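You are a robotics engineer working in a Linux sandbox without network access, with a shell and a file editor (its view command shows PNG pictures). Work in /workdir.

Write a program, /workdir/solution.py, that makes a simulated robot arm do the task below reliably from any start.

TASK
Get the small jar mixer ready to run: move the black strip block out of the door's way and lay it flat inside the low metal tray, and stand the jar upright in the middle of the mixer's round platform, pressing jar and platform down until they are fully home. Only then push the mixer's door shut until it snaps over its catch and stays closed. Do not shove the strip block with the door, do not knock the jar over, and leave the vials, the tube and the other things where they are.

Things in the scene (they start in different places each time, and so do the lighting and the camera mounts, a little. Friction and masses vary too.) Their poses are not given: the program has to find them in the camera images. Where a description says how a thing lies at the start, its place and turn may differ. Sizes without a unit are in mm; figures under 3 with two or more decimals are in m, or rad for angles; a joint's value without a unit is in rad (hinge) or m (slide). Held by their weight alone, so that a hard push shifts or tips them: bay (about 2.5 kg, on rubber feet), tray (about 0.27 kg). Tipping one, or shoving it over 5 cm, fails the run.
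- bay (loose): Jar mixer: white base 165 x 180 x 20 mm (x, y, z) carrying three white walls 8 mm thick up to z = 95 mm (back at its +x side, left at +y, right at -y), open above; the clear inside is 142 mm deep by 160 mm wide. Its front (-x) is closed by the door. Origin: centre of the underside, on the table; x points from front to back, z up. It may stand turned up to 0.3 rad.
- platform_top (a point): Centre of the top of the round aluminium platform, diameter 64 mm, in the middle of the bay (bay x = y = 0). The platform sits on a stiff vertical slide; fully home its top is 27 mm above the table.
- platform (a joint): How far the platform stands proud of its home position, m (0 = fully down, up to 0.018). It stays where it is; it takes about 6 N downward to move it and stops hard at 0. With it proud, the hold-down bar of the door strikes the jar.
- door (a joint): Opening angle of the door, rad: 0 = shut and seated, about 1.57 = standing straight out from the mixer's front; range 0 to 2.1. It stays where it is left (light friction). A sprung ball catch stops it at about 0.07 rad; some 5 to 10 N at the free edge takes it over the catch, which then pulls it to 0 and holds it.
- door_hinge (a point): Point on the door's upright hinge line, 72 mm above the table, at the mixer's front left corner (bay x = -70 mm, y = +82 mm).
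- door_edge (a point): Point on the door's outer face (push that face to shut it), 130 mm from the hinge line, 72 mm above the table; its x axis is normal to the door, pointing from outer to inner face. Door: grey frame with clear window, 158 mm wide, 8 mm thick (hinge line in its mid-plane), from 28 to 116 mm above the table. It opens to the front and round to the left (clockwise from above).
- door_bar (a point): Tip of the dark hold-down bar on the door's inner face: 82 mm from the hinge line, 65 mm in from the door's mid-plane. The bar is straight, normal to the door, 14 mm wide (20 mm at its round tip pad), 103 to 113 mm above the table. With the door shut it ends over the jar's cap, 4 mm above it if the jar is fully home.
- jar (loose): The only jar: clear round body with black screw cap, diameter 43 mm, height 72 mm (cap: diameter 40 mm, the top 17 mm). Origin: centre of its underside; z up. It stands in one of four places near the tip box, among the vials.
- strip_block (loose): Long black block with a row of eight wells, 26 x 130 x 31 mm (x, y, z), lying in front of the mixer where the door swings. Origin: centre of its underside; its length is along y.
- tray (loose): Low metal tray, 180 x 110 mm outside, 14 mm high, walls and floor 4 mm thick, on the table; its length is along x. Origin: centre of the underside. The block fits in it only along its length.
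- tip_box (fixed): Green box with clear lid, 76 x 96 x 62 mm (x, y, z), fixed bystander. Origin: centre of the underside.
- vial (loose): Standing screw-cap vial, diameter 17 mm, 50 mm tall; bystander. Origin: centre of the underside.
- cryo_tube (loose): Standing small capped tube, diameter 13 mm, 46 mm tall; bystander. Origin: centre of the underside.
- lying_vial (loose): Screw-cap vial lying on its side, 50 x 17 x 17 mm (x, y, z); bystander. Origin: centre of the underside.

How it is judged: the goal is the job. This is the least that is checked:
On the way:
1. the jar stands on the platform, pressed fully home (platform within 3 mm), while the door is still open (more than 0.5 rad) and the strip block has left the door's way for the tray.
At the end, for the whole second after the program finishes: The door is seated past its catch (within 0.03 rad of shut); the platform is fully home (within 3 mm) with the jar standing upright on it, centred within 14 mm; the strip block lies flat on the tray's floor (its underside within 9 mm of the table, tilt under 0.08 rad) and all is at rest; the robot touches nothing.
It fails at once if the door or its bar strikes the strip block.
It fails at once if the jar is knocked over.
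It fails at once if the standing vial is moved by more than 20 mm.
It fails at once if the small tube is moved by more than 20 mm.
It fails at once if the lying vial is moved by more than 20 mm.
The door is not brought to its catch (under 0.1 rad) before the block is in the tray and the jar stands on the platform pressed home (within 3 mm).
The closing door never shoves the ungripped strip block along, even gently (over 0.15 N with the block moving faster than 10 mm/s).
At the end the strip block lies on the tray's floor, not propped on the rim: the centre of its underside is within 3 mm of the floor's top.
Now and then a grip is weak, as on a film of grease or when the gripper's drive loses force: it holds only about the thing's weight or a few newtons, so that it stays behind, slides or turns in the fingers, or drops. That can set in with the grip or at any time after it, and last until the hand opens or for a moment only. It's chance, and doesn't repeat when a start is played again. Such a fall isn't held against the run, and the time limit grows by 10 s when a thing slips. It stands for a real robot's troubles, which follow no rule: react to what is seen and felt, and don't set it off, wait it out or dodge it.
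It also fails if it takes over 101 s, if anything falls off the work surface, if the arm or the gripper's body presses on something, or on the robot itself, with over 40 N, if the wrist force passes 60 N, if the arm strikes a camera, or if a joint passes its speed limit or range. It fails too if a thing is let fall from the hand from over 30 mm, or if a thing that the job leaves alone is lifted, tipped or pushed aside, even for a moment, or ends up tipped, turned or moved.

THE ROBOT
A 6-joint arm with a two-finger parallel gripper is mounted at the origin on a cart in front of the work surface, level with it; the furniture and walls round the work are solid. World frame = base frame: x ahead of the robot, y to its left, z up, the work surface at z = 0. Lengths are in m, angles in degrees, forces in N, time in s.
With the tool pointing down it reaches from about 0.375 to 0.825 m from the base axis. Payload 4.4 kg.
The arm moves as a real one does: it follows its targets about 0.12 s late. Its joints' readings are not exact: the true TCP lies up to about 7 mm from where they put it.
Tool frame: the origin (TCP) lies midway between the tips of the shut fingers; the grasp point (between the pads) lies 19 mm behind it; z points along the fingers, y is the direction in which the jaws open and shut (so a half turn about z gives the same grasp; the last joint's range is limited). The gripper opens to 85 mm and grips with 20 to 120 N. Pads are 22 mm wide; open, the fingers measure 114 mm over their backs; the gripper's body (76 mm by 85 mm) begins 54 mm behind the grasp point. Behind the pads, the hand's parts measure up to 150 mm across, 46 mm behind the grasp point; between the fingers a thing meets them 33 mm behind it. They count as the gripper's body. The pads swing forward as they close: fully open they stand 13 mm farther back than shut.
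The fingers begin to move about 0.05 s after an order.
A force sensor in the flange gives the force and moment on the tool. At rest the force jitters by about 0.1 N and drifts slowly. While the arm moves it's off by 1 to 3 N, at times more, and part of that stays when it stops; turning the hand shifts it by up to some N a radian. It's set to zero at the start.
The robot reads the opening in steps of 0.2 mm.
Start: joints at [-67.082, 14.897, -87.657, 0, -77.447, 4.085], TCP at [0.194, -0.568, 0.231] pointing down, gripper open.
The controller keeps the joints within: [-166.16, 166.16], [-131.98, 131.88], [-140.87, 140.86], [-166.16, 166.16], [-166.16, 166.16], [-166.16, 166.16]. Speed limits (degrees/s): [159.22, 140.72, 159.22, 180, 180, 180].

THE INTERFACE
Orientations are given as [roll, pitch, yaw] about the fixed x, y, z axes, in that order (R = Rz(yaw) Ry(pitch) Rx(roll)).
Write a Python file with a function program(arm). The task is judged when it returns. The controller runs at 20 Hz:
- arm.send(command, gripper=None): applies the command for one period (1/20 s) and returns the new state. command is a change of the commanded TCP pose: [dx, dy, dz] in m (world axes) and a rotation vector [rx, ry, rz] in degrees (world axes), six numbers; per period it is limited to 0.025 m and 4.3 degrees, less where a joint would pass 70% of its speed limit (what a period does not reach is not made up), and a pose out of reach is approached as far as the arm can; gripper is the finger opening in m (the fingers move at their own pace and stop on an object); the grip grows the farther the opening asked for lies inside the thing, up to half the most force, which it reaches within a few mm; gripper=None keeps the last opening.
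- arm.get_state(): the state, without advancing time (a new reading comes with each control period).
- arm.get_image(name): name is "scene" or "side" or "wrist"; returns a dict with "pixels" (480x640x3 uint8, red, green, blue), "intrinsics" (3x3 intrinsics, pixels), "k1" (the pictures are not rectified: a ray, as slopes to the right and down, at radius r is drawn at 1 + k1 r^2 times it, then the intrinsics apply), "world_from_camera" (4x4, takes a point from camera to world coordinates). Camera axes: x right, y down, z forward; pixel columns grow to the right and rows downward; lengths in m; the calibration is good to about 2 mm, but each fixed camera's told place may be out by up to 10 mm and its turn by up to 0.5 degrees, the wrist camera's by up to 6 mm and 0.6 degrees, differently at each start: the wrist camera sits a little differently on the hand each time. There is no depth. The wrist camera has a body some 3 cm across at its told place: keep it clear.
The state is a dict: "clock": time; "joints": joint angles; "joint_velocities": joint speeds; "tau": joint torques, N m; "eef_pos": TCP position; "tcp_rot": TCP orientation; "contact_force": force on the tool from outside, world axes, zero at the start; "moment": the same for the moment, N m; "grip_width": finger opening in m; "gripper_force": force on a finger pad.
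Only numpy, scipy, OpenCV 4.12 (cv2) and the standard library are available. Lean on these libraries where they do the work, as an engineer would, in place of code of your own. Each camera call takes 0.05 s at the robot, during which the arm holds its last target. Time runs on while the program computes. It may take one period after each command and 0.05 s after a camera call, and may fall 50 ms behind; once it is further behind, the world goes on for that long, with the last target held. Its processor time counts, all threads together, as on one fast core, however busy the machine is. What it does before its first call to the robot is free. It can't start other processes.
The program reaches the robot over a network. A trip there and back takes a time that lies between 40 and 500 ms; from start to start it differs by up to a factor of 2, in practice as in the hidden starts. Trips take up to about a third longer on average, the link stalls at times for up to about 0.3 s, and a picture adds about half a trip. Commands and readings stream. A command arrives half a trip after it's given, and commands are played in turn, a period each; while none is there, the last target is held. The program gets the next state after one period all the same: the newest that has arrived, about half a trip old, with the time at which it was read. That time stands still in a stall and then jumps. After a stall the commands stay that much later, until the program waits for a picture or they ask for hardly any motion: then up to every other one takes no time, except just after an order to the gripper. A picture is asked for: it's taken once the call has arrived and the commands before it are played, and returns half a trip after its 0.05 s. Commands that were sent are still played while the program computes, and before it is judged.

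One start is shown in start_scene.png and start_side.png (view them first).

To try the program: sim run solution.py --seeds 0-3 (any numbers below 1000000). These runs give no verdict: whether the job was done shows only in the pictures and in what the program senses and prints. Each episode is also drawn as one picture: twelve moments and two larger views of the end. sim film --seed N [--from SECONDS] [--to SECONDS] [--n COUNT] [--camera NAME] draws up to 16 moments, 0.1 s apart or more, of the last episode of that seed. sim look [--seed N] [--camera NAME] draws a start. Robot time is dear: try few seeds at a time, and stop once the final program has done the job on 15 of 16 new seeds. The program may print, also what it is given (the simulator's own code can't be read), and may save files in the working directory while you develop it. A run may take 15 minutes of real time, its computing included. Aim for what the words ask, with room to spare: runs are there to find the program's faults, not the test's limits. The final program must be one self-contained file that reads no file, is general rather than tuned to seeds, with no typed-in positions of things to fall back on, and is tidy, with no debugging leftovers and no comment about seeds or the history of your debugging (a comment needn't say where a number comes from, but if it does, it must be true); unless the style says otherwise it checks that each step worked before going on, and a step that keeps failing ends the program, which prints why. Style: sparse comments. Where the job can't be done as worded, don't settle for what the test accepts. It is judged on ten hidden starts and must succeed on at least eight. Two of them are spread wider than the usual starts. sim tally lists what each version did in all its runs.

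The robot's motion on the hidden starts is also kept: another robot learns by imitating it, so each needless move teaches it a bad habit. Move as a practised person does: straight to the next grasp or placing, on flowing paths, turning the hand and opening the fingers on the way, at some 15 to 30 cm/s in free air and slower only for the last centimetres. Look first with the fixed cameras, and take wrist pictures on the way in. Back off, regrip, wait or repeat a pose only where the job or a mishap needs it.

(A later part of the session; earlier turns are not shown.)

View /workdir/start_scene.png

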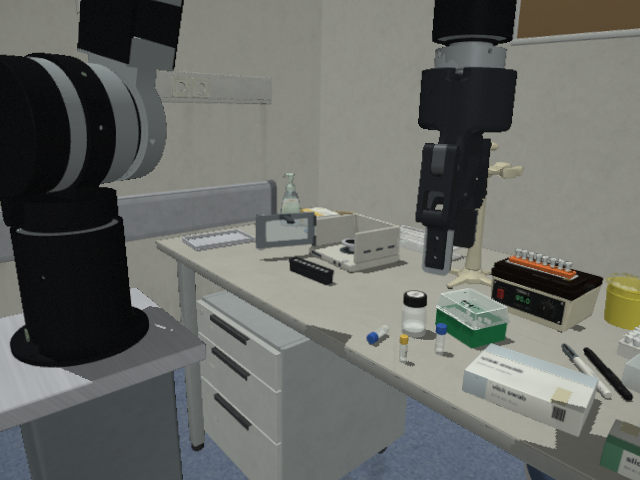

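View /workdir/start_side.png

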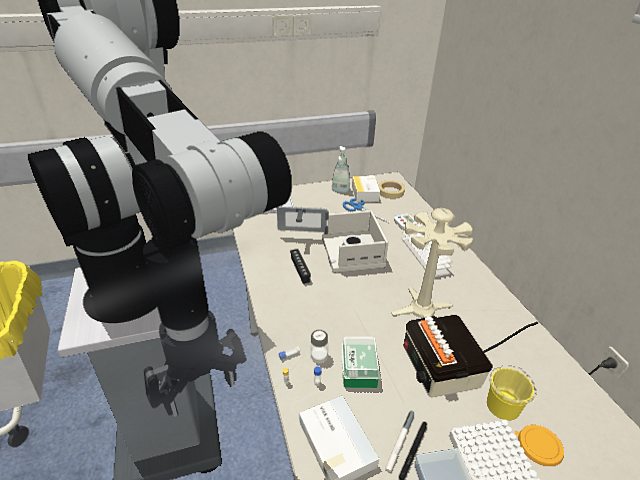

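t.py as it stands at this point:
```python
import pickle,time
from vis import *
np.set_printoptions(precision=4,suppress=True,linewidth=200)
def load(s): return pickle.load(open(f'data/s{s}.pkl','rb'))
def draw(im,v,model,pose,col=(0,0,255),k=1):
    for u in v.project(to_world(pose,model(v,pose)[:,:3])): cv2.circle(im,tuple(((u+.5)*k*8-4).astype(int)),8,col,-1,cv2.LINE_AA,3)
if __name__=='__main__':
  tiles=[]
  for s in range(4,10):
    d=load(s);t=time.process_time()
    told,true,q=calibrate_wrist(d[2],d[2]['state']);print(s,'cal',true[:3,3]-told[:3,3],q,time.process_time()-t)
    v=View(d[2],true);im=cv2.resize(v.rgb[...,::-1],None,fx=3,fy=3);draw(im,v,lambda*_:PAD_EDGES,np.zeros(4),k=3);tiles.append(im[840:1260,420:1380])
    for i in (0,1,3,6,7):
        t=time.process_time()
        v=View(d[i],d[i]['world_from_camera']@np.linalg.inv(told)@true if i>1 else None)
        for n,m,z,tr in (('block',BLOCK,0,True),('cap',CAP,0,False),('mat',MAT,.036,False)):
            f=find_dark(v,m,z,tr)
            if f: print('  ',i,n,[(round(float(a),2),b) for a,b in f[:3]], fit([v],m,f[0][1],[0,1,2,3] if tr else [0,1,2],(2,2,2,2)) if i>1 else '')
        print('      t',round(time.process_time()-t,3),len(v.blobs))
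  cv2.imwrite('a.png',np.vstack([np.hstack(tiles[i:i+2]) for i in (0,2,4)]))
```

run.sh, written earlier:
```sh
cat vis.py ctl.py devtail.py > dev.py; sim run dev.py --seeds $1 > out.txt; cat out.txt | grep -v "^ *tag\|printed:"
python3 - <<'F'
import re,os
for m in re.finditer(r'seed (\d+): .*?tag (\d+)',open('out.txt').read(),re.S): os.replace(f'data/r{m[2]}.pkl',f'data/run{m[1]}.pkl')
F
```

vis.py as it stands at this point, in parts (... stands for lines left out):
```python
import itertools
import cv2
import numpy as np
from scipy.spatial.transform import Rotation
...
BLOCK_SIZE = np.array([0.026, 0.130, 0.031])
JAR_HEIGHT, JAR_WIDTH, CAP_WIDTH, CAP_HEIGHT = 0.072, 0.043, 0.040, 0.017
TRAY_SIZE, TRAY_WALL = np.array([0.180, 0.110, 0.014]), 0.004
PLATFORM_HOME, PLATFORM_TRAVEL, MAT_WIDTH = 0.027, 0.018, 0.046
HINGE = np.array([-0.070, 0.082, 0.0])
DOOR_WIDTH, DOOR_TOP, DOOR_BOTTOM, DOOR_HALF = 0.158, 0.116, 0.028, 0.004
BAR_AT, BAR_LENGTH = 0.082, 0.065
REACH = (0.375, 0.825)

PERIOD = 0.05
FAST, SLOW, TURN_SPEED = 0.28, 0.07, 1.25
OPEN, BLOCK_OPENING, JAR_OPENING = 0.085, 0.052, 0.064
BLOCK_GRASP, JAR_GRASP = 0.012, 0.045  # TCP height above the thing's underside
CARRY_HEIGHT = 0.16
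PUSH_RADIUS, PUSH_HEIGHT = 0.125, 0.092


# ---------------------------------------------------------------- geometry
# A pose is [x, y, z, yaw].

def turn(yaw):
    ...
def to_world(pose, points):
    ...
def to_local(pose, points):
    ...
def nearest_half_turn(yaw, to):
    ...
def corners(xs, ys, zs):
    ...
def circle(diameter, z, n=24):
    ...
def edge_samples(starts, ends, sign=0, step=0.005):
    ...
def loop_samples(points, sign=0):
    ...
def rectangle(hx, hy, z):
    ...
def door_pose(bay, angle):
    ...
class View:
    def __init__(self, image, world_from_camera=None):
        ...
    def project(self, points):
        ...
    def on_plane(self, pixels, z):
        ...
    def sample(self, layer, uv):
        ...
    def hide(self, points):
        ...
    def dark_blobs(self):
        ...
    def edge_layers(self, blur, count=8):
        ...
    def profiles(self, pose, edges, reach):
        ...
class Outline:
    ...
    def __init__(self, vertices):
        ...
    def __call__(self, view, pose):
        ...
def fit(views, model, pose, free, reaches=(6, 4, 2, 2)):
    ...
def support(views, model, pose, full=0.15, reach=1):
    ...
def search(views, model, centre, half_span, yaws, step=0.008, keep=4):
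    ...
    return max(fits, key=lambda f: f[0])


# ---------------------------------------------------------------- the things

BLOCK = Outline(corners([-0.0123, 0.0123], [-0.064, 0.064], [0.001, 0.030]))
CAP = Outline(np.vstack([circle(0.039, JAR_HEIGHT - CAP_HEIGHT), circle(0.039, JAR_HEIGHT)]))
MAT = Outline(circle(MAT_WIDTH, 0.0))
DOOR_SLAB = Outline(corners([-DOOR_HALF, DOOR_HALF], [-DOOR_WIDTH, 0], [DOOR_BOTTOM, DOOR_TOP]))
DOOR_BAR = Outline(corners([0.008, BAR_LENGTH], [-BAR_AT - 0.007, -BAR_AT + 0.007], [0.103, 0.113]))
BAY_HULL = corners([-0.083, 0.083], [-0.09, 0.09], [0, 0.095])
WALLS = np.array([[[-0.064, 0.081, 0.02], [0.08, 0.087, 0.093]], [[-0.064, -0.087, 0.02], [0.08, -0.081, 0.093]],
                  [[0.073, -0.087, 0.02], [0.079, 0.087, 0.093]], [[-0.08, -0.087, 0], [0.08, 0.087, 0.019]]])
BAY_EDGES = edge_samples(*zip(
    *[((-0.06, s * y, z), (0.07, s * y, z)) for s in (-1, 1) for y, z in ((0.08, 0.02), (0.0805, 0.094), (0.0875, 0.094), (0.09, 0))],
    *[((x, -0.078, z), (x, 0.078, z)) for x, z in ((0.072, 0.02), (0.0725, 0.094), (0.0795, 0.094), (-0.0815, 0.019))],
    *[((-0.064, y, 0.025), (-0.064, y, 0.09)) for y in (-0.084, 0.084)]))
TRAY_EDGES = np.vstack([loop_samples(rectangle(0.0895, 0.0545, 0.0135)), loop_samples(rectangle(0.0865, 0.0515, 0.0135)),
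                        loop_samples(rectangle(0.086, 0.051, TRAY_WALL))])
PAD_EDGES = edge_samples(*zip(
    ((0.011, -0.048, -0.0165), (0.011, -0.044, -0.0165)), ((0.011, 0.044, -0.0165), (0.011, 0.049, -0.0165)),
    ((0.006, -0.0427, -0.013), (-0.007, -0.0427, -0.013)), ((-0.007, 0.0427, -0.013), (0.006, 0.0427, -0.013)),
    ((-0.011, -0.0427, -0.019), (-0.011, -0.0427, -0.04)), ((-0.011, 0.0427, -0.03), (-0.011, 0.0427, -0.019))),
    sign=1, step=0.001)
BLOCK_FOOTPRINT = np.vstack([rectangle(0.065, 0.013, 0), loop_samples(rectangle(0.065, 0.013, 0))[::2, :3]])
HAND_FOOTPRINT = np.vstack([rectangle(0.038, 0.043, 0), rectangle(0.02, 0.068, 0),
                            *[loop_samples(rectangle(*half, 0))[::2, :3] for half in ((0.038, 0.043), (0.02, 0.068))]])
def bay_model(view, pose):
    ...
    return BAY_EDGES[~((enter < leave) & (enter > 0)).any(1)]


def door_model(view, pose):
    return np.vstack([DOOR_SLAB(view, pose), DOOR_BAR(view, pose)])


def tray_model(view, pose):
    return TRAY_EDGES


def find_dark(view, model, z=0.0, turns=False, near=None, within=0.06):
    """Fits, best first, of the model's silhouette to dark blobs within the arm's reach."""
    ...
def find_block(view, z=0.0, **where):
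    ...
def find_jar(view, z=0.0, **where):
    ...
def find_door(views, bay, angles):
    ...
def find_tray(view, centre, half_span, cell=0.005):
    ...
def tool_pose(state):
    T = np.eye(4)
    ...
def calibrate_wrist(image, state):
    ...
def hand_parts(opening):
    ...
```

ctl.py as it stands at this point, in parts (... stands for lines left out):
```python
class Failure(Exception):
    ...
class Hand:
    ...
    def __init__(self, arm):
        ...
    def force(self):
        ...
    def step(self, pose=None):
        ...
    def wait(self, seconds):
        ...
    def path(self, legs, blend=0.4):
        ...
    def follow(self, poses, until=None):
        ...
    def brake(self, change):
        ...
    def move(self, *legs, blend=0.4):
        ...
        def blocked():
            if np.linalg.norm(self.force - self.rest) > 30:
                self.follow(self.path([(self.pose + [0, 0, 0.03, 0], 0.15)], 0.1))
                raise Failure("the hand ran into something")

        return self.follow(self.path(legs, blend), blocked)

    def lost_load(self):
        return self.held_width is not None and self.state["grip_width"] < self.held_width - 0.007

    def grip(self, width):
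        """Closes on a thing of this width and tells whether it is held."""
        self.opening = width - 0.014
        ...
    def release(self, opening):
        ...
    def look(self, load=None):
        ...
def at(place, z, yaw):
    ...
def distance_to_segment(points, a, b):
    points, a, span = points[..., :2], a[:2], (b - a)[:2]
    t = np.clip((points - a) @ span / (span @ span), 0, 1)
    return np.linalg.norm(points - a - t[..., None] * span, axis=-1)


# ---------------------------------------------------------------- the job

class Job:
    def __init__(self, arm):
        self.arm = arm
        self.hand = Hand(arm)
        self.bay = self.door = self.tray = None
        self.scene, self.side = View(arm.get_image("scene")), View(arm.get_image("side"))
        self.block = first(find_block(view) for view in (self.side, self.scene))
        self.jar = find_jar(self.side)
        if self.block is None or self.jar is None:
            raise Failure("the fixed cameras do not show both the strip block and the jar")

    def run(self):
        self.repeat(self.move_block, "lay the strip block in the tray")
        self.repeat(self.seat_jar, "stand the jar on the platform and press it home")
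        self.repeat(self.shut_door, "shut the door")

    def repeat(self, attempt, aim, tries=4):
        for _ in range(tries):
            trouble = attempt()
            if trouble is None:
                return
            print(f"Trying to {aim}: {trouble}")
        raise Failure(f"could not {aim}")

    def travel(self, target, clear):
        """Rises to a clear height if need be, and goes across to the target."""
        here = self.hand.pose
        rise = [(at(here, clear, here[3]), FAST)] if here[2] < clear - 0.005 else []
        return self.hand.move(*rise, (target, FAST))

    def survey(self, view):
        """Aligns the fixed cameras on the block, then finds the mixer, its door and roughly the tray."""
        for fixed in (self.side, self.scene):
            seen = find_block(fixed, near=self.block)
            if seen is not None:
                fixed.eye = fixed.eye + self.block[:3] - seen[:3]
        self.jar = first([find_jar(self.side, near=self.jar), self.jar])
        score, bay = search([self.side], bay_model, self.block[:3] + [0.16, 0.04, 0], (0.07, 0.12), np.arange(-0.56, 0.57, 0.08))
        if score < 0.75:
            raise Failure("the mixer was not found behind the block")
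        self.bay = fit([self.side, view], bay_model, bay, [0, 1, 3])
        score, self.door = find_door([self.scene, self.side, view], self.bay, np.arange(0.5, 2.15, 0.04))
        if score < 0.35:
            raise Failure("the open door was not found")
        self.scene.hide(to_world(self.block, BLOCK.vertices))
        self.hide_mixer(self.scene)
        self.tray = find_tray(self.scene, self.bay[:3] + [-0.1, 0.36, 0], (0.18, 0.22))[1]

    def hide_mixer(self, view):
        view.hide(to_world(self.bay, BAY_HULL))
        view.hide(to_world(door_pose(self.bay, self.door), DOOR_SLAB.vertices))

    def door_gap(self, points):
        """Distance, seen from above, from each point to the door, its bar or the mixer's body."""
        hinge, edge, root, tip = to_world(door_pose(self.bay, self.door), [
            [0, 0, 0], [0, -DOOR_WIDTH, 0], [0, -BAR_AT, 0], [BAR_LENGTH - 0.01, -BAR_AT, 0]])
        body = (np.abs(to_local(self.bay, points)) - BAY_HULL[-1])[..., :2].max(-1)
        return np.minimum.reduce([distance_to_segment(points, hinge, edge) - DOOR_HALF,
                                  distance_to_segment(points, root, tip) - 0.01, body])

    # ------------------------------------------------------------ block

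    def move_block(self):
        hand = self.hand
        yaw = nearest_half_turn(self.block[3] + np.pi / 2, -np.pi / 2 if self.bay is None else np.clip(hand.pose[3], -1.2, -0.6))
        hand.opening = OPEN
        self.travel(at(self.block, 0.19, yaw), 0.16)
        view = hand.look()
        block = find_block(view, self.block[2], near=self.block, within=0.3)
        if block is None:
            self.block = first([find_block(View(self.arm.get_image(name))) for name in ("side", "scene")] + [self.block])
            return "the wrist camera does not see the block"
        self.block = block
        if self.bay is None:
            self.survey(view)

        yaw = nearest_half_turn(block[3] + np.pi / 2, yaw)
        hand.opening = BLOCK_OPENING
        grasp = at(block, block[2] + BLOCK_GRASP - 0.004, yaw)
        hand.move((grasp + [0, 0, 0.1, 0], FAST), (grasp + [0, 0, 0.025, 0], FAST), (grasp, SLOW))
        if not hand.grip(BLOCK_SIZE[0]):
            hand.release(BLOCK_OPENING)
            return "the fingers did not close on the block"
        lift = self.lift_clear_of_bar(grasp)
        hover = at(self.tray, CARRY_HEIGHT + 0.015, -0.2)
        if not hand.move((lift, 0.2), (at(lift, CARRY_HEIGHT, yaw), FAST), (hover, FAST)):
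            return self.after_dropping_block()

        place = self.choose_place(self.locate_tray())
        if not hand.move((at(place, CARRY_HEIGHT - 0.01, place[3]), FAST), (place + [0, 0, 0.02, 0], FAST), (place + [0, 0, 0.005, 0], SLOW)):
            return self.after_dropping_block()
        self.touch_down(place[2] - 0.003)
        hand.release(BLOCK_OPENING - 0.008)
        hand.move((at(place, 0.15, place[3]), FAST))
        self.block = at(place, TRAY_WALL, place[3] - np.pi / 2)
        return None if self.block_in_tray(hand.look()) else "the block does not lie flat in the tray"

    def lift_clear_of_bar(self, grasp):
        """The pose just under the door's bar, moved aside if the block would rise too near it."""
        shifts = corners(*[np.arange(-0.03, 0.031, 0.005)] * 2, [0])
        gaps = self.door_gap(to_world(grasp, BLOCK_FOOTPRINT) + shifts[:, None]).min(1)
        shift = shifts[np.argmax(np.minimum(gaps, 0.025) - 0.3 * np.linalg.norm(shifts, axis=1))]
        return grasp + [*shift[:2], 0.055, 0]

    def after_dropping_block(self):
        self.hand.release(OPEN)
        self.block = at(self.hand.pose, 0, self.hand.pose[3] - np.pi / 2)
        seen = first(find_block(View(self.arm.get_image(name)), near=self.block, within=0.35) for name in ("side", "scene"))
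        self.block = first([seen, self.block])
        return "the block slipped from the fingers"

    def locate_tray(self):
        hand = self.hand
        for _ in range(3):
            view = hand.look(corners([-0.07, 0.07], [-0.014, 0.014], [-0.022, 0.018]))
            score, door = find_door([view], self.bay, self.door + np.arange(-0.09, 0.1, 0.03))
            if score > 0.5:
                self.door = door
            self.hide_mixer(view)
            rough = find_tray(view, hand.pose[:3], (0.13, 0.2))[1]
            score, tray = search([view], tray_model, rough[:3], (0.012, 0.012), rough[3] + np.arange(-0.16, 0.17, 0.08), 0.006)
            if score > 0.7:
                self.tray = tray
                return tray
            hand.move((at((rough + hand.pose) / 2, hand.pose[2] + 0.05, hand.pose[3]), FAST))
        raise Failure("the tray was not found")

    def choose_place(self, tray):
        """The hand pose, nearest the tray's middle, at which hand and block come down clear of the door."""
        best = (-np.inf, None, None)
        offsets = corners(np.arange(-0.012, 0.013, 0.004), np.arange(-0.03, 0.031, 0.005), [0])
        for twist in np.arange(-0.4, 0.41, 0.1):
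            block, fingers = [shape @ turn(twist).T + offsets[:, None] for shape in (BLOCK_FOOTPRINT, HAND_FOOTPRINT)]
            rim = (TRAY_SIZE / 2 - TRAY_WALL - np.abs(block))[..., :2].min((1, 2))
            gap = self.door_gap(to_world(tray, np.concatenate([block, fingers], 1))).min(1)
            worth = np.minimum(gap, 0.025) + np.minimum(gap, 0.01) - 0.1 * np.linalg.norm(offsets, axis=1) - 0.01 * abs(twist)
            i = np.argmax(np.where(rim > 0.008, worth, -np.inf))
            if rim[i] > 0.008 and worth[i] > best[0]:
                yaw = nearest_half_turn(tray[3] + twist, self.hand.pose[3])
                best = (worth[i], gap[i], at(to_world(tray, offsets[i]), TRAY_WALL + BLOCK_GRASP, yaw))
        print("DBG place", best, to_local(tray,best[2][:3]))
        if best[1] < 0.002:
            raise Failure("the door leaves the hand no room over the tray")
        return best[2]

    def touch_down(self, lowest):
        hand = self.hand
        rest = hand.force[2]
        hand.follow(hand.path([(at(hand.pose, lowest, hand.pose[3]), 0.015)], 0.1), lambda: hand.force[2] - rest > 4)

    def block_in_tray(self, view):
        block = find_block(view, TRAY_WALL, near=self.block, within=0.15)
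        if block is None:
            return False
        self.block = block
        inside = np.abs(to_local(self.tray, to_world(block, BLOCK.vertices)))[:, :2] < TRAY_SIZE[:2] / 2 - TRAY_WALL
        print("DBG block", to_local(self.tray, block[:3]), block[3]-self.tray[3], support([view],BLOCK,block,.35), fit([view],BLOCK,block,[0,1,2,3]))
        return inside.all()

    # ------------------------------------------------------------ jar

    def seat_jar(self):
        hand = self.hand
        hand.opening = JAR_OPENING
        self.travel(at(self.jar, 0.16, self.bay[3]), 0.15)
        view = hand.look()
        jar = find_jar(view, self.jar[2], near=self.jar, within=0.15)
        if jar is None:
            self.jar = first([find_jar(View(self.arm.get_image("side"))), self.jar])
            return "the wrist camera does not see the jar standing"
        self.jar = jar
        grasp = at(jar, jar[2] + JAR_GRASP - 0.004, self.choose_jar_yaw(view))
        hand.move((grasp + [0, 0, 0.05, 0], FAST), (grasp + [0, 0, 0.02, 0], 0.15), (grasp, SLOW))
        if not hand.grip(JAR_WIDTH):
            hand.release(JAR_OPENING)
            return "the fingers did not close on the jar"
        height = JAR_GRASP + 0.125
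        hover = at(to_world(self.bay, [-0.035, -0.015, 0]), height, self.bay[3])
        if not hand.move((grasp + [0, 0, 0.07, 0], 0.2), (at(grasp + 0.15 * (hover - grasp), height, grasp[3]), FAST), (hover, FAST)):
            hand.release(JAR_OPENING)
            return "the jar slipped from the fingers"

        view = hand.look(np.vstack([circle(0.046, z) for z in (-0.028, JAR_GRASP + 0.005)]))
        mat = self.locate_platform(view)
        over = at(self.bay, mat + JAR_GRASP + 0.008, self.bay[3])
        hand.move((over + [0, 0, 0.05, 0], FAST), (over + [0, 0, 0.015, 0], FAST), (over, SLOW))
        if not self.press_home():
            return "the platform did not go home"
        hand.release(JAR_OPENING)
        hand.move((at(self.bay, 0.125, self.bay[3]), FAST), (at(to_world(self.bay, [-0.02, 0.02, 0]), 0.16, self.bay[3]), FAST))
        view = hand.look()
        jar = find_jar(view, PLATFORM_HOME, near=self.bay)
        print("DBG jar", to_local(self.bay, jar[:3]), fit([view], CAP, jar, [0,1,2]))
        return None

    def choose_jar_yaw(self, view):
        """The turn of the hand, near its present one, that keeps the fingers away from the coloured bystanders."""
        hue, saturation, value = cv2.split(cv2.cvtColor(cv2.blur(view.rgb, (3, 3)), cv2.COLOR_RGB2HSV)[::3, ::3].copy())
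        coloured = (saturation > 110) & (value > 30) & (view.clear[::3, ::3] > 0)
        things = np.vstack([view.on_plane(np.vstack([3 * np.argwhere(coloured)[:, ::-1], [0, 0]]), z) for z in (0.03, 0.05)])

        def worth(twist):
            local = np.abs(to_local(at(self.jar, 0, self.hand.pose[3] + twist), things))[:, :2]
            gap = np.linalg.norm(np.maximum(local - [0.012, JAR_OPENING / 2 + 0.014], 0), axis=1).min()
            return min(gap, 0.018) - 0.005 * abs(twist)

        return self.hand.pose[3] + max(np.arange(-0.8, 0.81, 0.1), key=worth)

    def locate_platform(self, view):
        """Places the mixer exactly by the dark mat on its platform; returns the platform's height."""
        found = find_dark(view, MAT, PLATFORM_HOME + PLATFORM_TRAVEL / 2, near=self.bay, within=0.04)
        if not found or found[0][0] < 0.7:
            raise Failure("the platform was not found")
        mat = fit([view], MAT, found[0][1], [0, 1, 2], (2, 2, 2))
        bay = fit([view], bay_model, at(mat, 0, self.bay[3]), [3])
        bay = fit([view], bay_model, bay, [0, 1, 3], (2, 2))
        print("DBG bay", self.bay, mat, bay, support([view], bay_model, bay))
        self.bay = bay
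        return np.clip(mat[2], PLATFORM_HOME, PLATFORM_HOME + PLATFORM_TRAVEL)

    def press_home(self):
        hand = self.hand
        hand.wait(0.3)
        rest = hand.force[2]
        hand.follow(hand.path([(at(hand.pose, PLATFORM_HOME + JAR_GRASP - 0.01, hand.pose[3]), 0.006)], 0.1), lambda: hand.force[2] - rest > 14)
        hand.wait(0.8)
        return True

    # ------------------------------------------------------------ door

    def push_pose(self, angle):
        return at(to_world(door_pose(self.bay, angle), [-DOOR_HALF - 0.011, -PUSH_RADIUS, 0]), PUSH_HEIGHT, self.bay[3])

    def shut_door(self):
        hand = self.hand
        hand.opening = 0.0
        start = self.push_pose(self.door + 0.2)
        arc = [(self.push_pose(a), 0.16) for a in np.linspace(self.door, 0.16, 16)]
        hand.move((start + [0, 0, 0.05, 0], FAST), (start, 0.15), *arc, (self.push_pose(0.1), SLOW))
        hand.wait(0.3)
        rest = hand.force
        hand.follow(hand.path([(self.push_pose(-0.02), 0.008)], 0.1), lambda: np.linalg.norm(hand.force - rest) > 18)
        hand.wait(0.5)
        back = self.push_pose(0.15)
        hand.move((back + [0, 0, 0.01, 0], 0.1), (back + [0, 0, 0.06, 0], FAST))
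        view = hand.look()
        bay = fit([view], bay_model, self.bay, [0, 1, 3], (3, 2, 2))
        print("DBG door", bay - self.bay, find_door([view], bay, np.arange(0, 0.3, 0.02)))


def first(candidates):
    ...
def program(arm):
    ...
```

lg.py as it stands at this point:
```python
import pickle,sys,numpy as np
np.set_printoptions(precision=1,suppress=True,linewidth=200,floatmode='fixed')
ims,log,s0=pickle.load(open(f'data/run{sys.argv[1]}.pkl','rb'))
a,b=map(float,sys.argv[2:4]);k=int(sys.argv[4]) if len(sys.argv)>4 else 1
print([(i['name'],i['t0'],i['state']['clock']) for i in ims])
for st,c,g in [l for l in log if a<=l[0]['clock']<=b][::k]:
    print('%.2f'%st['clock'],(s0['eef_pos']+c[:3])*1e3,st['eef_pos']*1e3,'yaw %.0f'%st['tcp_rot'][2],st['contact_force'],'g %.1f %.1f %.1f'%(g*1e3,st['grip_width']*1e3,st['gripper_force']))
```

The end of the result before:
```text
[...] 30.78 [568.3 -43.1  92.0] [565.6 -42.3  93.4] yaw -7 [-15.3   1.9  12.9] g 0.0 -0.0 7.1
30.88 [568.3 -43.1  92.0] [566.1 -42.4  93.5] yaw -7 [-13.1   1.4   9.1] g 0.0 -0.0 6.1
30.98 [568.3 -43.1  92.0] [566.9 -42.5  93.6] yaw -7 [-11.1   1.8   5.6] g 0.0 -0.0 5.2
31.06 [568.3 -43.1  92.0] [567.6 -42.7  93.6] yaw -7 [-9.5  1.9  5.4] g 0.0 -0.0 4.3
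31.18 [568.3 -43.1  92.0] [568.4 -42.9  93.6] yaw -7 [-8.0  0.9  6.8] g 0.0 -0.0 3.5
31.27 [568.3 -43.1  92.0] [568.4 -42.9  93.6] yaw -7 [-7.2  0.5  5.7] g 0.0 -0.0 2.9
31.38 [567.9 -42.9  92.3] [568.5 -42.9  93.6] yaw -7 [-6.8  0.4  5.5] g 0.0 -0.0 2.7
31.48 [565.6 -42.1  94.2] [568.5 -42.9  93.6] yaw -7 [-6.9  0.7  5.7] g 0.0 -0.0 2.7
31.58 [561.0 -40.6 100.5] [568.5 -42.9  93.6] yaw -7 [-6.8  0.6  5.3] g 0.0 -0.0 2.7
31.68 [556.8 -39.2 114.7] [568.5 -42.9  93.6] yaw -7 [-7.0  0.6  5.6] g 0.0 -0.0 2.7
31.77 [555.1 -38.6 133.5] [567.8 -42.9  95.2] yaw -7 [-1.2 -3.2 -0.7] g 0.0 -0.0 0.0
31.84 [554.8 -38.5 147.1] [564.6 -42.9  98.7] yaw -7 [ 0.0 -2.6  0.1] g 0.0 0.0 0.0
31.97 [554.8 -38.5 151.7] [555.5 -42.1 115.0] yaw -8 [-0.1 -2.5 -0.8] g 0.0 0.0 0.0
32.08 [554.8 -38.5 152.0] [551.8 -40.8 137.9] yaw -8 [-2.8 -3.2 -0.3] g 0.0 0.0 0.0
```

```bash
cd /workdir; cat > t4.py <<'E'
from t import *
ims,log,s0=pickle.load(open('data/run5.pkl','rb'))
told,true,q=calibrate_wrist(ims[0],s0)
bay=np.array([0.6625,-0.0128,0,-0.1292]);out=[]
for k,im in enumerate(ims[3:]):
    if k==3: continue
    T=im['world_from_camera']@np.linalg.inv(told);v=View(im,T@true)
    for p in hand_parts(im['state']['grip_width']): v.hide(p@T[:3,:3].T+T[:3,3])
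    o=((v.rgb[...,::-1]/255.)**.7*255*(0.8+0.2*v.clear[...,None])).astype('u1');o=cv2.resize(o,None,fx=1.5,fy=1.5)
    draw(o,v,bay_model,bay,k=1.5);draw(o,v,door_model,door_pose(bay,1.51 if k<6 else .026),(0,255,0),k=1.5);out.append(o)
cv2.imwrite('a.png',np.vstack([np.hstack(out[i:i+2]) for i in (0,2,4)]))
E
python3 t4.py
```

View /workdir/a.png

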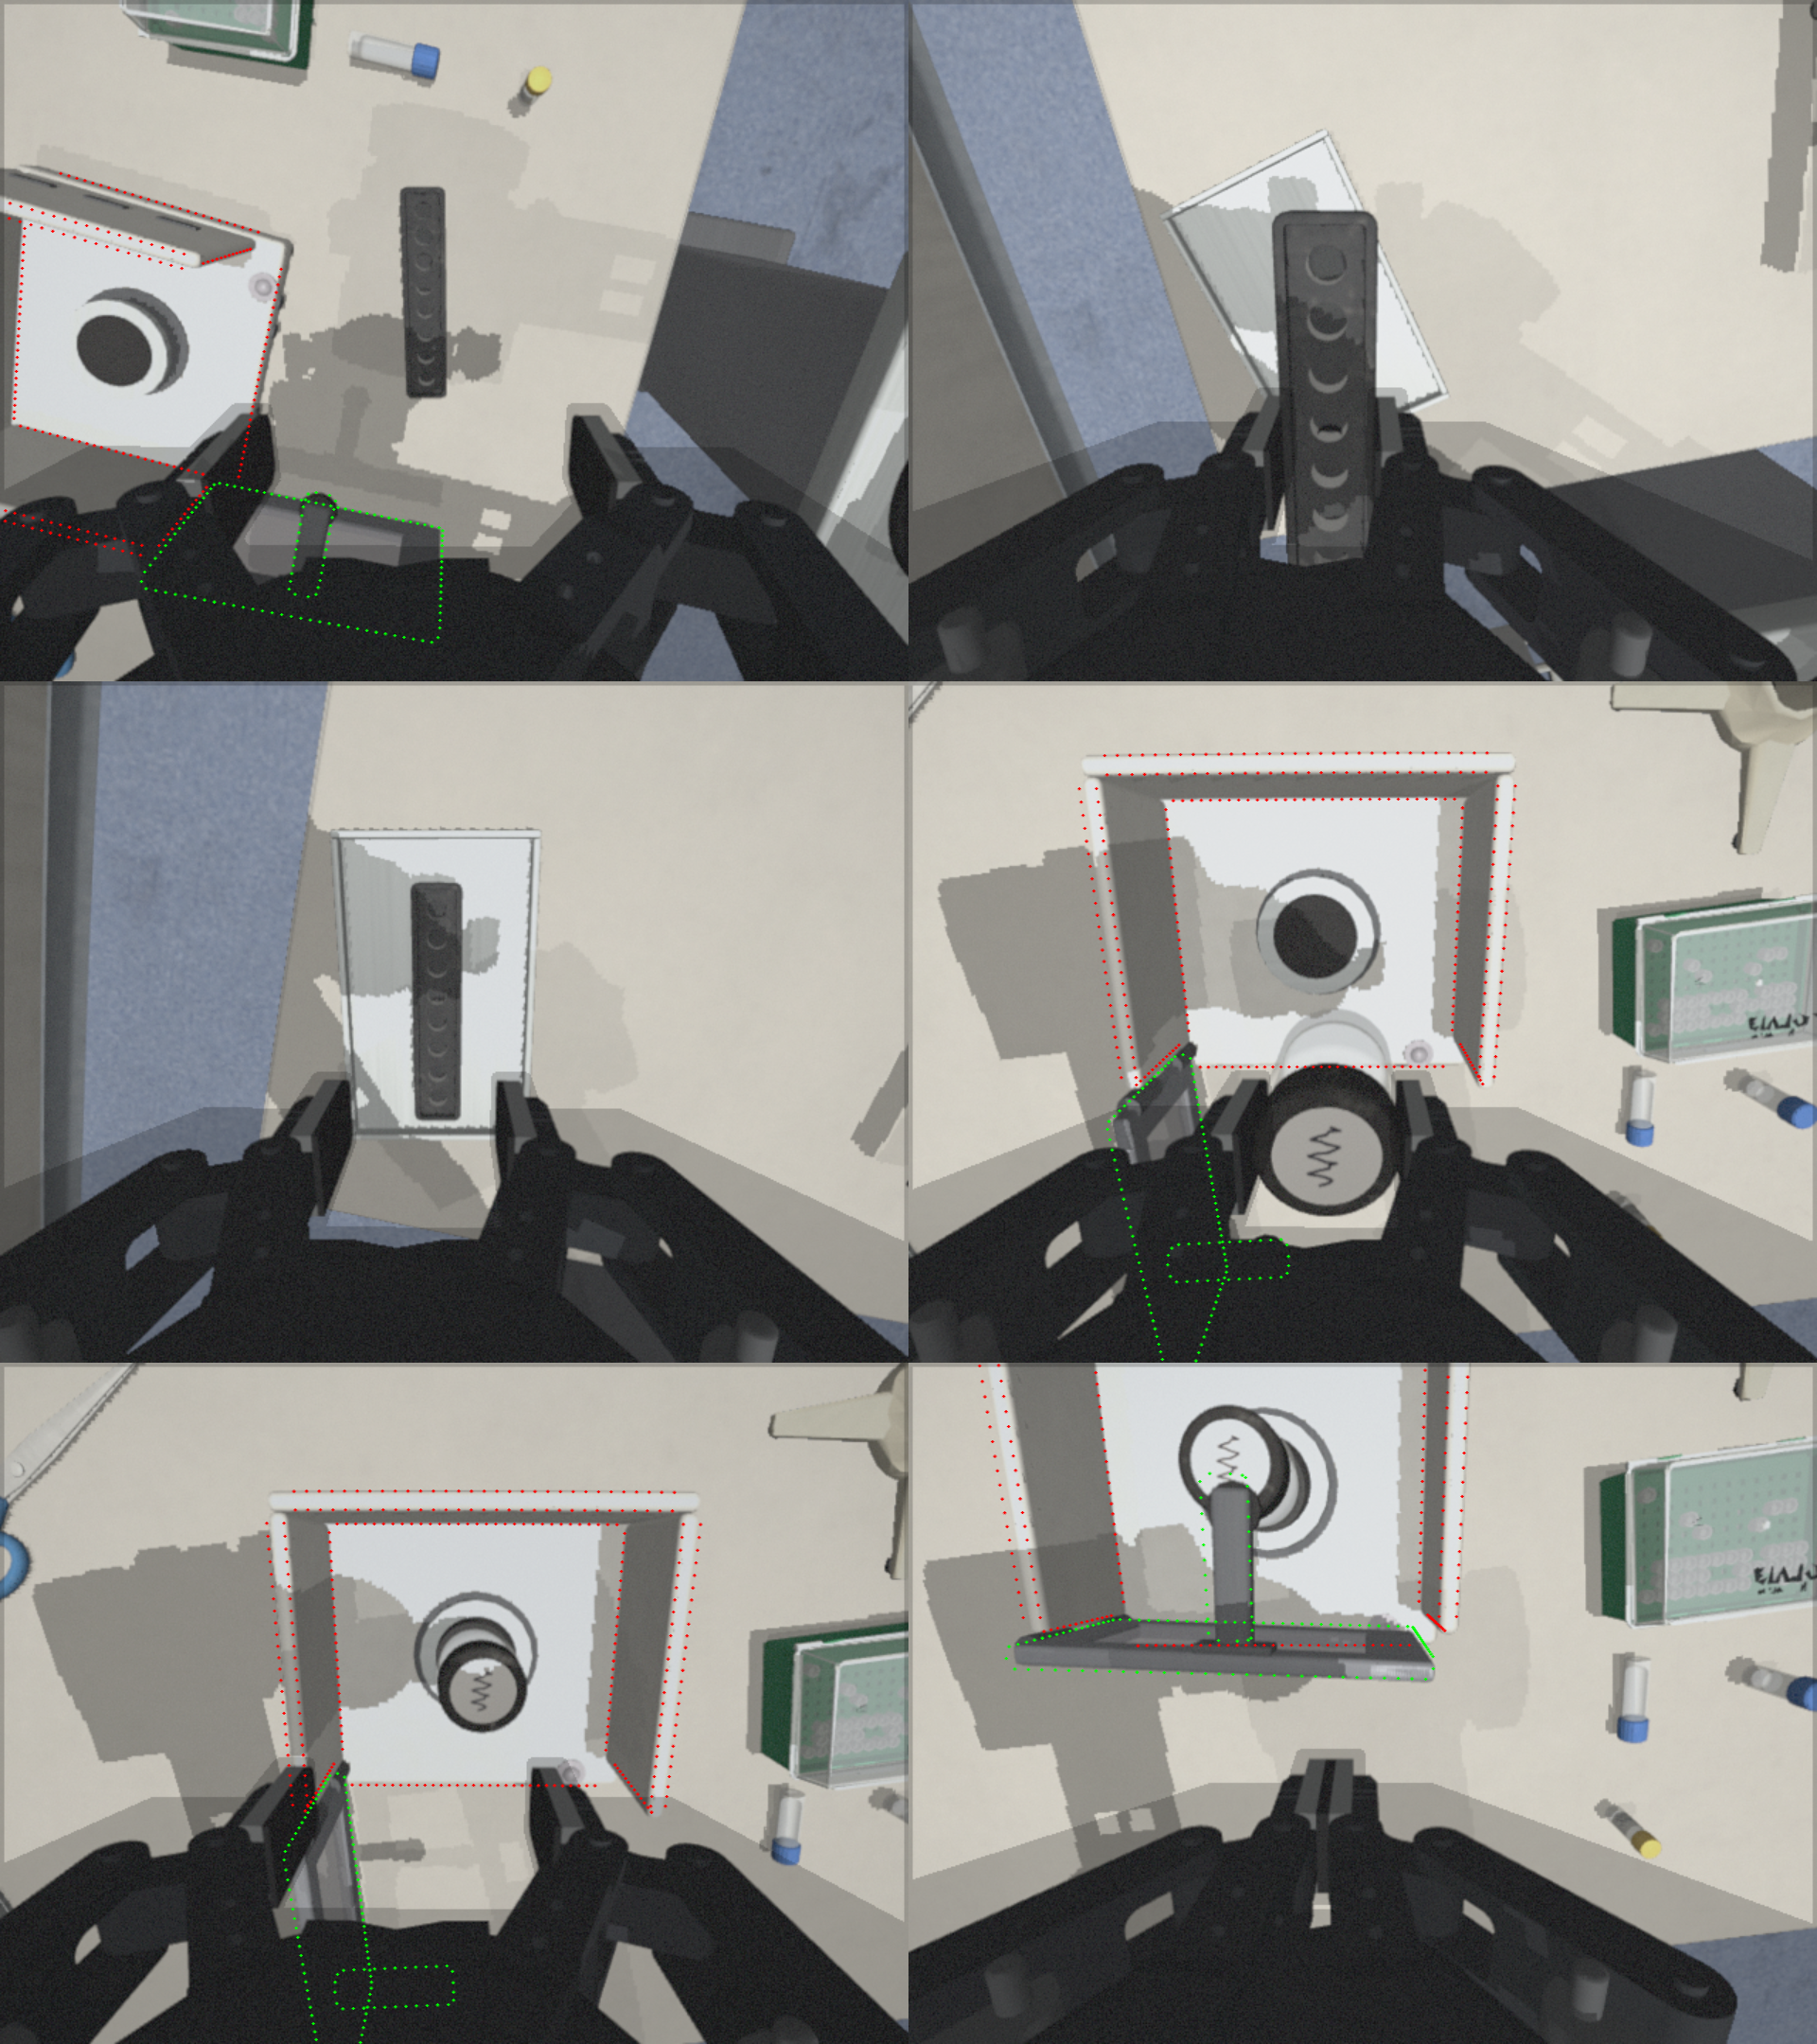

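```bash
cd /workdir; python3 - <<'E'
s=open('vis.py').read()
s=s.replace("DOOR_SLAB = Outline(corners([-DOOR_HALF, DOOR_HALF], [-DOOR_WIDTH, 0], [DOOR_BOTTOM, DOOR_TOP]))","DOOR_SLAB = Outline(corners([-0.0035, 0.0035], [0.001 - DOOR_WIDTH, 0], [DOOR_BOTTOM + 0.001, DOOR_TOP - 0.0015]))")
s=s.replace("corners([0.008, BAR_LENGTH], [-BAR_AT - 0.007, -BAR_AT + 0.007], [0.103, 0.113])","corners([0.008, BAR_LENGTH - 0.002], [-BAR_AT - 0.0065, -BAR_AT + 0.0065], [0.104, 0.112])")
s=s.replace("MAT = Outline","LABEL_EDGES = loop_samples(circle(0.0295, JAR_HEIGHT), 1)\nMAT = Outline")
s=s.replace("def tray_model","def label_model(view, pose):\n    return LABEL_EDGES\n\n\ndef tray_model")
s=s.replace("BLOCK_GRASP, JAR_GRASP = 0.012, 0.045","BLOCK_GRASP, JAR_GRASP = 0.009, 0.042")
open('vis.py','w').write(s)

s=open('ctl.py').read()
a=s.index("    def lost_load");b=s.index("def at(")
s=s[:a]+'''    def creep(self, direction, distance, speed, until):
        """Feels its way along a direction; stops leaning and returns True once until(resistance) holds."""
        for _ in range(round(distance / speed / PERIOD) + 6):
            if until(-(self.force - self.rest) @ direction):
                lead = (self.pose[:3] - self.state["eef_pos"]) @ direction
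                self.step(self.pose - np.r_[direction, 0] * max(lead - 0.0005, 0))
                return True
            stride, clock = min(speed * PERIOD, distance), self.state["clock"]
            distance -= stride
            self.step(self.pose + np.r_[direction, 0] * stride)
            for _ in range(10):
                if self.state["clock"] > clock:
                    break
                self.step()
        return False

    def lost_load(self):
        return self.held_width is not None and self.state["grip_width"] < self.held_width - 0.006

    def grip(self, width):
        """Closes on a thing of this width and tells whether it is held."""
        widths = []
        for i in range(40):
            self.opening = max(width + 0.003 - 0.001 * i, width - 0.006) if i < 10 else width - 0.014
            # Easing up keeps the pads, which swing forward, from pressing the thing onto the table.
            self.step(self.pose + [0, 0, 0.0005 * (i < 8), 0])
            widths.append(self.state["grip_width"])
            if i >= 10 and np.ptp(widths[-3:]) < 0.0005 and self.state["gripper_force"] > 25:
                break
        if abs(widths[-1] - width) < 0.007:
            self.held_width = widths[-1]
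        return self.held_width is not None

    def release(self, opening):
        self.opening, held, self.held_width = opening, self.held_width, None
        for _ in range(24):
            self.step()
            if held is None or self.state["grip_width"] > held + 0.003:
                break

    def look(self):
        """A wrist picture with the hand masked out."""
        image = self.arm.get_image("wrist")
        self.state = self.arm.get_state()
        self.rest = self.force
        tool = image["world_from_camera"] @ np.linalg.inv(self.told)
        view = View(image, tool @ self.true)
        view.hand = np.r_[tool[:3, 3], np.arctan2(tool[1, 0], tool[0, 0])]
        for part in hand_parts(self.state["grip_width"]):
            view.hide(part @ tool[:3, :3].T + tool[:3, 3])
        return view


'''+s[b:]
a=s.index("    def move_block");b=s.index("    def lift_clear")
s=s[:a]+'''    def move_block(self):
        hand = self.hand
        easy_yaw = np.arctan2(self.block[1], self.block[0]) - (1.3 if self.bay is None else 0.8)
        hand.opening = OPEN
        self.travel(at(self.block, 0.19, nearest_half_turn(self.block[3] + np.pi / 2, easy_yaw)), 0.16)
        view = hand.look()
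        block = find_block(view, self.block[2], near=self.block, within=0.3)
        if block is None:
            self.block = first([find_block(View(self.arm.get_image(name))) for name in ("side", "scene")] + [self.block])
            return "the wrist camera does not see the block"
        self.block = block
        if self.bay is None:
            self.survey(view)

        grasp = self.choose_block_grasp(nearest_half_turn(block[3] + np.pi / 2, easy_yaw))
        hand.opening = BLOCK_OPENING
        hand.move((grasp + [0, 0, 0.13, 0], FAST), (grasp + [0, 0, 0.025, 0], 0.22), (grasp, SLOW))
        if not hand.grip(BLOCK_SIZE[0]):
            hand.release(BLOCK_OPENING)
            return "the fingers did not close on the block"
        held = to_local(at(grasp, hand.state["eef_pos"][2], grasp[3]), block[:3])
        lift = self.lift_clear_of_bar(grasp)
        hover = at(self.tray, CARRY_HEIGHT + 0.015, -0.2)
        if not hand.move((lift, 0.17), (at(lift, CARRY_HEIGHT, grasp[3]), FAST), (hover, FAST)):
            return self.after_dropping_block()

        view = hand.look()
        held, doubt = self.check_hold(view, BLOCK, held, np.pi / 2)
        self.locate_tray(view, held)
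        place = self.choose_place(held)
        above = place + [0, 0, 0.002 + doubt, 0]
        if not hand.move((at(place, CARRY_HEIGHT - 0.01, place[3]), FAST), (above + [0, 0, 0.025, 0], 0.22), (above, SLOW)):
            return self.after_dropping_block()
        hand.creep(DOWN, 0.005 + 2 * doubt, 0.006, lambda push: push > 4)
        hand.release(BLOCK_OPENING - 0.008)
        hand.move((place + [0, 0, 0.04, 0], 0.17), (at(place, 0.15, place[3]), FAST))
        self.block = at(to_world(place, held), TRAY_WALL, place[3] - np.pi / 2)
        return None if self.block_in_tray(hand.look()) else "the block does not lie flat in the tray"

    def choose_block_grasp(self, yaw):
        """As near the block's middle as leaves the hand clear of the mixer."""
        middle = at(self.block, self.block[2] + BLOCK_GRASP, yaw)
        shifts = corners(np.arange(-0.04, 0.041, 0.005), [0], [0])
        gaps = self.door_gap(to_world(middle, HAND_FOOTPRINT + shifts[:, None])).min(1)
        i = np.argmax(np.minimum(gaps, 0.012) - 0.1 * np.abs(shifts[:, 0]))
        print("DBG grasp", gaps[i], shifts[i], to_local(self.bay,middle[:3]), self.door)
        if gaps[i] < -0.004:
            raise Failure("the block lies too near the mixer to be gripped")
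        return np.r_[to_world(middle, shifts[i]), yaw]

    def check_hold(self, view, model, held, twist=0.0):
        """Where the load is in the hand's frame, and how far its height is in doubt after a slip."""
        starts = [np.r_[to_world(view.hand, held + [slide, 0, -drop]), view.hand[3] + twist]
                  for drop in (0, 0.008, 0.016, 0.024) for slide in (0, -0.006, 0.006)]
        start = max(starts, key=lambda pose: support([view], model, pose, 0.4, 4))
        pose = fit([view], model, start, [0, 1, 2], (8, 6, 4, 2, 2))
        seen = to_local(view.hand, pose[:3])
        print("DBG hold", held, seen, support([view], model, pose, 0.3))
        if support([view], model, pose, 0.3) < 0.35:
            return held, 0.02
        if abs(seen[2] - held[2]) > 0.004:
            return seen, 0.004 + abs(seen[2] - held[2]) / 2
        return np.r_[seen[:2], held[2]], 0.0

'''+s[b:]
s=s.replace("gaps = self.door_gap(to_world(grasp, BLOCK_FOOTPRINT) + shifts","gaps = self.door_gap(to_world(self.block + [0, 0, 0, np.pi / 2], BLOCK_FOOTPRINT) + shifts")
a=s.index("    def after_dropping");b=s.index("    def block_in_tray")
s=s[:a]+'''    def after_dropping_block(self):
        self.block = at(self.hand.state["eef_pos"], 0, self.hand.pose[3] - np.pi / 2)
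        self.hand.release(OPEN)
        return "the block slipped from the fingers"

    def locate_tray(self, view, held):
        hand = self.hand
        for _ in range(3):
            view.hide(to_world(view.hand, held + corners([-0.066, 0.066], [-0.014, 0.014], [0, 0.031])))
            score, door = find_door([view], self.bay, self.door + np.arange(-0.09, 0.1, 0.03))
            if score > 0.5:
                self.door = door
            self.hide_mixer(view)
            rough = find_tray(view, hand.pose[:3], (0.13, 0.2))[1]
            score, tray = search([view], tray_model, rough[:3], (0.012, 0.012), rough[3] + np.arange(-0.16, 0.17, 0.08), 0.006)
            print("DBG tray", self.tray, rough, tray, score, self.door)
            if score > 0.7:
                self.tray = tray
                return
            hand.move((at((rough + hand.pose) / 2, hand.pose[2] + 0.05, hand.pose[3]), FAST))
            view = hand.look()
        raise Failure("the tray was not found")

    def choose_place(self, held):
        """The hand pose that puts the block nearest the tray's middle and comes down clear of the door."""
        tray = at(self.tray, TRAY_WALL, nearest_half_turn(self.tray[3], self.hand.pose[3]))
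        offsets = corners(np.arange(-0.012, 0.013, 0.004), np.arange(-0.03, 0.031, 0.005), [0])
        choices = []
        for twist in np.arange(-0.4, 0.41, 0.1):
            block, fingers = [shape @ turn(twist).T + offsets[:, None] for shape in (BLOCK_FOOTPRINT, HAND_FOOTPRINT - held)]
            rim = (TRAY_SIZE / 2 - TRAY_WALL - np.abs(block))[..., :2].min((1, 2))
            gap = self.door_gap(to_world(tray, np.concatenate([block, fingers], 1))).min(1)
            worth = np.minimum(gap, 0.025) + np.minimum(gap, 0.01) - 0.1 * np.linalg.norm(offsets, axis=1) - 0.01 * abs(twist)
            choices += [(worth[i], gap[i], offsets[i], twist) for i in np.flatnonzero(rim > 0.008)]
        _, gap, offset, twist = max(choices, key=lambda c: c[0])
        print("DBG place", gap, offset, twist)
        if gap < 0.002:
            raise Failure("the door leaves the hand no room over the tray")
        return np.r_[to_world(tray, offset - turn(twist) @ held), tray[3] + twist]

'''+s[b:]
a=s.index("        grasp = at(jar,");b=s.index("    def choose_jar_yaw")
s=s[:a]+'''        grasp = at(jar, jar[2] + JAR_GRASP, self.choose_jar_yaw(view))
        hand.move((grasp + [0, 0, 0.06, 0], FAST), (grasp + [0, 0, 0.025, 0], 0.17), (grasp, SLOW))
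        if not hand.grip(CAP_WIDTH):
            hand.release(JAR_OPENING)
            return "the fingers did not close on the jar"
        held = np.array([0, 0, jar[2] - hand.state["eef_pos"][2]])
        hover = at(to_world(self.bay, [-0.035, -0.015, 0]), JAR_GRASP + 0.135, self.bay[3])
        top = at(grasp + 0.15 * (hover - grasp), hover[2], grasp[3])
        if not hand.move((at(grasp, hover[2] - 0.05, grasp[3]), 0.2), (top, FAST), (hover, FAST)):
            return self.after_dropping_jar()

        view = hand.look()
        held, doubt = self.check_hold(view, label_model, held)
        view.hide(to_world(view.hand, held + np.vstack([circle(JAR_WIDTH + 0.003, z) for z in (0, JAR_HEIGHT)])))
        proud = self.locate_platform(view)
        home = np.r_[to_world(self.bay, [0, 0, PLATFORM_HOME] - held), self.bay[3]]
        touch = home + [0, 0, proud + doubt + 0.004, 0]
        if not hand.move((touch + [0, 0, 0.05, 0], FAST), (touch + [0, 0, 0.012, 0], 0.17), (touch, SLOW),
                         (home + [0, 0, 0.003 + doubt, 0], 0.03)):
            return self.after_dropping_jar()
        pressed = self.press_home(0.011 + 2 * doubt, proud)
        hand.release(JAR_OPENING)
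        hand.move((at(hand.pose, 0.115, self.bay[3]), 0.2), (at(to_world(self.bay, [-0.02, 0.02, 0]), 0.16, self.bay[3]), FAST))
        self.jar = at(self.bay, PLATFORM_HOME, 0)
        view = hand.look()
        jar = find_jar(view, PLATFORM_HOME, near=self.bay)
        if jar is None:
            return "the jar does not stand on the platform"
        jar = fit([view], label_model, jar, [0, 1, 2], (3, 2, 2))
        print("DBG jar", to_local(self.bay, jar[:3]), pressed)
        self.jar[:2] = jar[:2]
        if not pressed or jar[2] > PLATFORM_HOME + 0.007:
            self.jar[2] = np.clip(jar[2], PLATFORM_HOME, PLATFORM_HOME + proud)
            return "the platform did not go home"
        return None if np.linalg.norm(jar[:2] - self.bay[:2]) < 0.008 else "the jar stands off centre"

    def after_dropping_jar(self):
        self.hand.release(JAR_OPENING)
        return "the jar slipped from the fingers"

'''+s[b:]
s=s.replace("returns the platform's height","returns how proud the platform stands").replace("return np.clip(mat[2], PLATFORM_HOME, PLATFORM_HOME + PLATFORM_TRAVEL)","return np.clip(mat[2] - PLATFORM_HOME, 0, PLATFORM_TRAVEL)")
a=s.index("    def press_home");b=s.index("    # ------------------------------------------------------------ door")
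s=s[:a]+'''    def press_home(self, distance, proud):
        """Presses until the platform's hard stop is felt, gripping afresh if the jar slides in the fingers."""
        hand = self.hand
        for _ in range(3):
            if hand.creep(DOWN, distance, 0.005, lambda push: push > HOME_FORCE):
                return True
            hand.release(JAR_OPENING)
            hand.move((at(hand.pose, PLATFORM_HOME + JAR_GRASP + proud / 2, hand.pose[3]), SLOW))
            if not hand.grip(CAP_WIDTH):
                break
            distance = proud + 0.01
        return False

'''+s[b:]
a=s.index("        hand.move((start +");b=s.index("def first")
s=s[:a]+'''        hand.move((start + [0, 0, 0.05, 0], FAST), (start, 0.15), *arc, (self.push_pose(0.09), SLOW), (self.push_pose(0.03), 0.02))
        inward = turn(self.bay[3])[:, 0]
        hand.creep(inward, 0.007, 0.005, lambda push: push > 20)
        back = self.push_pose(0.1)
        hand.move((back + [0, 0, 0.005, 0], 0.1), (back + [0, 0, 0.04, 0], 0.2), (at(to_world(self.bay, [-0.075, -0.02, 0]), 0.17, self.bay[3]), FAST))
        view = hand.look()
        bay = fit([view], bay_model, self.bay, [0, 1, 2, 3], (4, 3, 2, 2))
        score, angle = find_door([view], bay, np.arange(0, 0.3, 0.02))
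        door = fit([view], door_model, door_pose(bay, angle), [0, 1, 3], (3, 2, 2))
        print("DBG door", bay - self.bay, score, angle, bay[3] - door[3], door - door_pose(bay, angle))


'''+s[b:]
open('ctl.py','w').write(s)
s=open('vis.py').read()
s=s.replace("PUSH_RADIUS, PUSH_H","HOME_FORCE = 12.0\nDOWN = np.array([0, 0, -1.0])\nPUSH_RADIUS, PUSH_H")
open('vis.py','w').write(s)
E
cat > ev.py <<'E'
import pickle,sys,numpy as np
np.set_printoptions(precision=1,suppress=True,linewidth=200,floatmode='fixed')
ims,log,s0=pickle.load(open(f'data/run{sys.argv[1]}.pkl','rb'))
print([(i['name'][0],round(i['t0'],2),round(i['state']['clock']-i['t0'],2)) for i in ims])
F=np.array([l[0]['contact_force'] for l in log]);from scipy.ndimage import median_filter,binary_dilation
hot=binary_dilation(np.linalg.norm(F-median_filter(F,(81,1),mode='nearest'),axis=1)>4.5,iterations=int(sys.argv[2]) if len(sys.argv)>2 else 5)
for i,(st,c,g) in enumerate(log):
    if hot[i]: print('\n'*(not hot[i-1])+'%.2f'%st['clock'],(s0['eef_pos']+c[:3])*1e3,st['eef_pos']*1e3,st['contact_force'],'g %.1f %.1f %.1f'%(g*1e3,st['grip_width']*1e3,st['gripper_force']))
E
bash run.sh 6; python3 ev.py 6 7
```

```text
seed 6: ran (10.22 s, 0.38 s of it while the program computed)
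  peaks (forces smoothed over 0.04 s; joint_speed as a share of its limit): {'wrist_N': 36.94, 'joint_speed': 0.28}
    DBG grasp 0.012918416256094398 [-0.  0.  0.] [-0.1666 -0.0757  0.009 ] 1.881412008842098
    DBG hold [ 0.      0.     -0.0107] [ 0.0008 -0.0004 -0.007 ] 0.8723137005818662
    DBG tray [0.455  0.2258 0.     0.3792] [0.465  0.2258 0.     0.2492] [0.4673 0.2263 0.     0.2469] 0.9203847704700722 1.8961029850722093
    DBG place 0.00024270949873189847 [-0.004  0.005  0.   ] -0.10000000000000009
    Stopped: the door leaves the hand no room over the tray
seed 6 drawn, picture: /workdir/pics/film_14_6.png
1 run
[('w', 0.0, 0.17), ('s', 0.17, 0.24), ('s', 0.41, 0.2), ('w', 3.37, 0.43), ('w', 8.53, 0.25)]

5.62 [513.3 -27.5  10.0] [514.6 -27.7  12.2] [ 2.0 -1.6  0.6] g 28.0 52.0 0.0
5.67 [513.3 -27.5  10.5] [514.4 -27.8  11.4] [ 2.0 -1.5  0.8] g 27.0 52.0 0.0
5.70 [513.3 -27.5  11.0] [514.3 -27.8  11.0] [ 1.5 -1.1  0.4] g 26.0 52.0 0.0
5.78 [513.3 -27.5  11.5] [514.0 -27.8  10.5] [ 1.1 -1.3  0.4] g 25.0 46.0 0.0
5.83 [513.3 -27.5  12.0] [514.0 -27.8  10.5] [ 1.1 -1.3  0.3] g 24.0 37.4 0.0
5.88 [513.3 -27.5  12.5] [514.0 -27.8  10.5] [ 1.4 -1.3  0.4] g 23.0 31.3 0.0
5.92 [513.3 -27.5  13.0] [514.0 -27.8  10.5] [ 1.2 -1.4  0.5] g 22.0 26.5 0.0
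5.98 [513.3 -27.5  13.0] [514.1 -27.8  10.6] [-0.3 -0.8 15.3] g 21.0 25.6 24.0
6.03 [513.3 -27.5  13.0] [514.1 -27.8  10.6] [-5.1  0.2 31.6] g 20.0 25.0 48.0
6.08 [513.3 -27.5  13.0] [514.1 -27.8  10.6] [-6.8  0.6 38.7] g 12.0 24.8 57.7
6.13 [513.3 -27.5  13.0] [514.1 -27.8  10.7] [-6.1 -0.3 28.0] g 12.0 24.8 57.3
6.14 [513.3 -27.5  13.2] [514.1 -27.8  10.7] [-5.8 -0.5 24.6] g 12.0 24.8 57.5
6.19 [513.3 -27.5  13.9] [514.2 -27.8  10.7] [-0.4 -1.9  5.2] g 12.0 24.6 58.5
6.28 [513.3 -27.5  15.8] [514.2 -27.8  10.8] [ 0.7 -1.7  3.3] g 12.0 24.6 58.7
6.33 [513.3 -27.5  19.2] [514.2 -27.8  10.8] [ 1.9 -1.5  2.7] g 12.0 24.6 58.7
6.37 [513.3 -27.5  24.3] [513.8 -27.8  10.8] [ 1.7 -1.3  0.4] g 12.0 24.6 58.8
6.42 [513.3 -27.5  30.9] [513.0 -27.8  11.0] [ 1.0 -1.3 -0.9] g 12.0 24.6 58.9
6.47 [513.3 -27.5  38.8] [512.6 -27.8  11.6] [ 1.2 -1.6 -1.4] g 12.0 24.6 58.9
6.52 [513.3 -27.5  47.6] [512.1 -27.8  12.6] [ 0.8 -1.4 -1.8] g 12.0 24.6 58.9
6.58 [513.3 -27.5  57.3] [510.9 -27.9  15.6] [ 1.9 -1.9 -1.8] g 12.0 24.6 58.9
```

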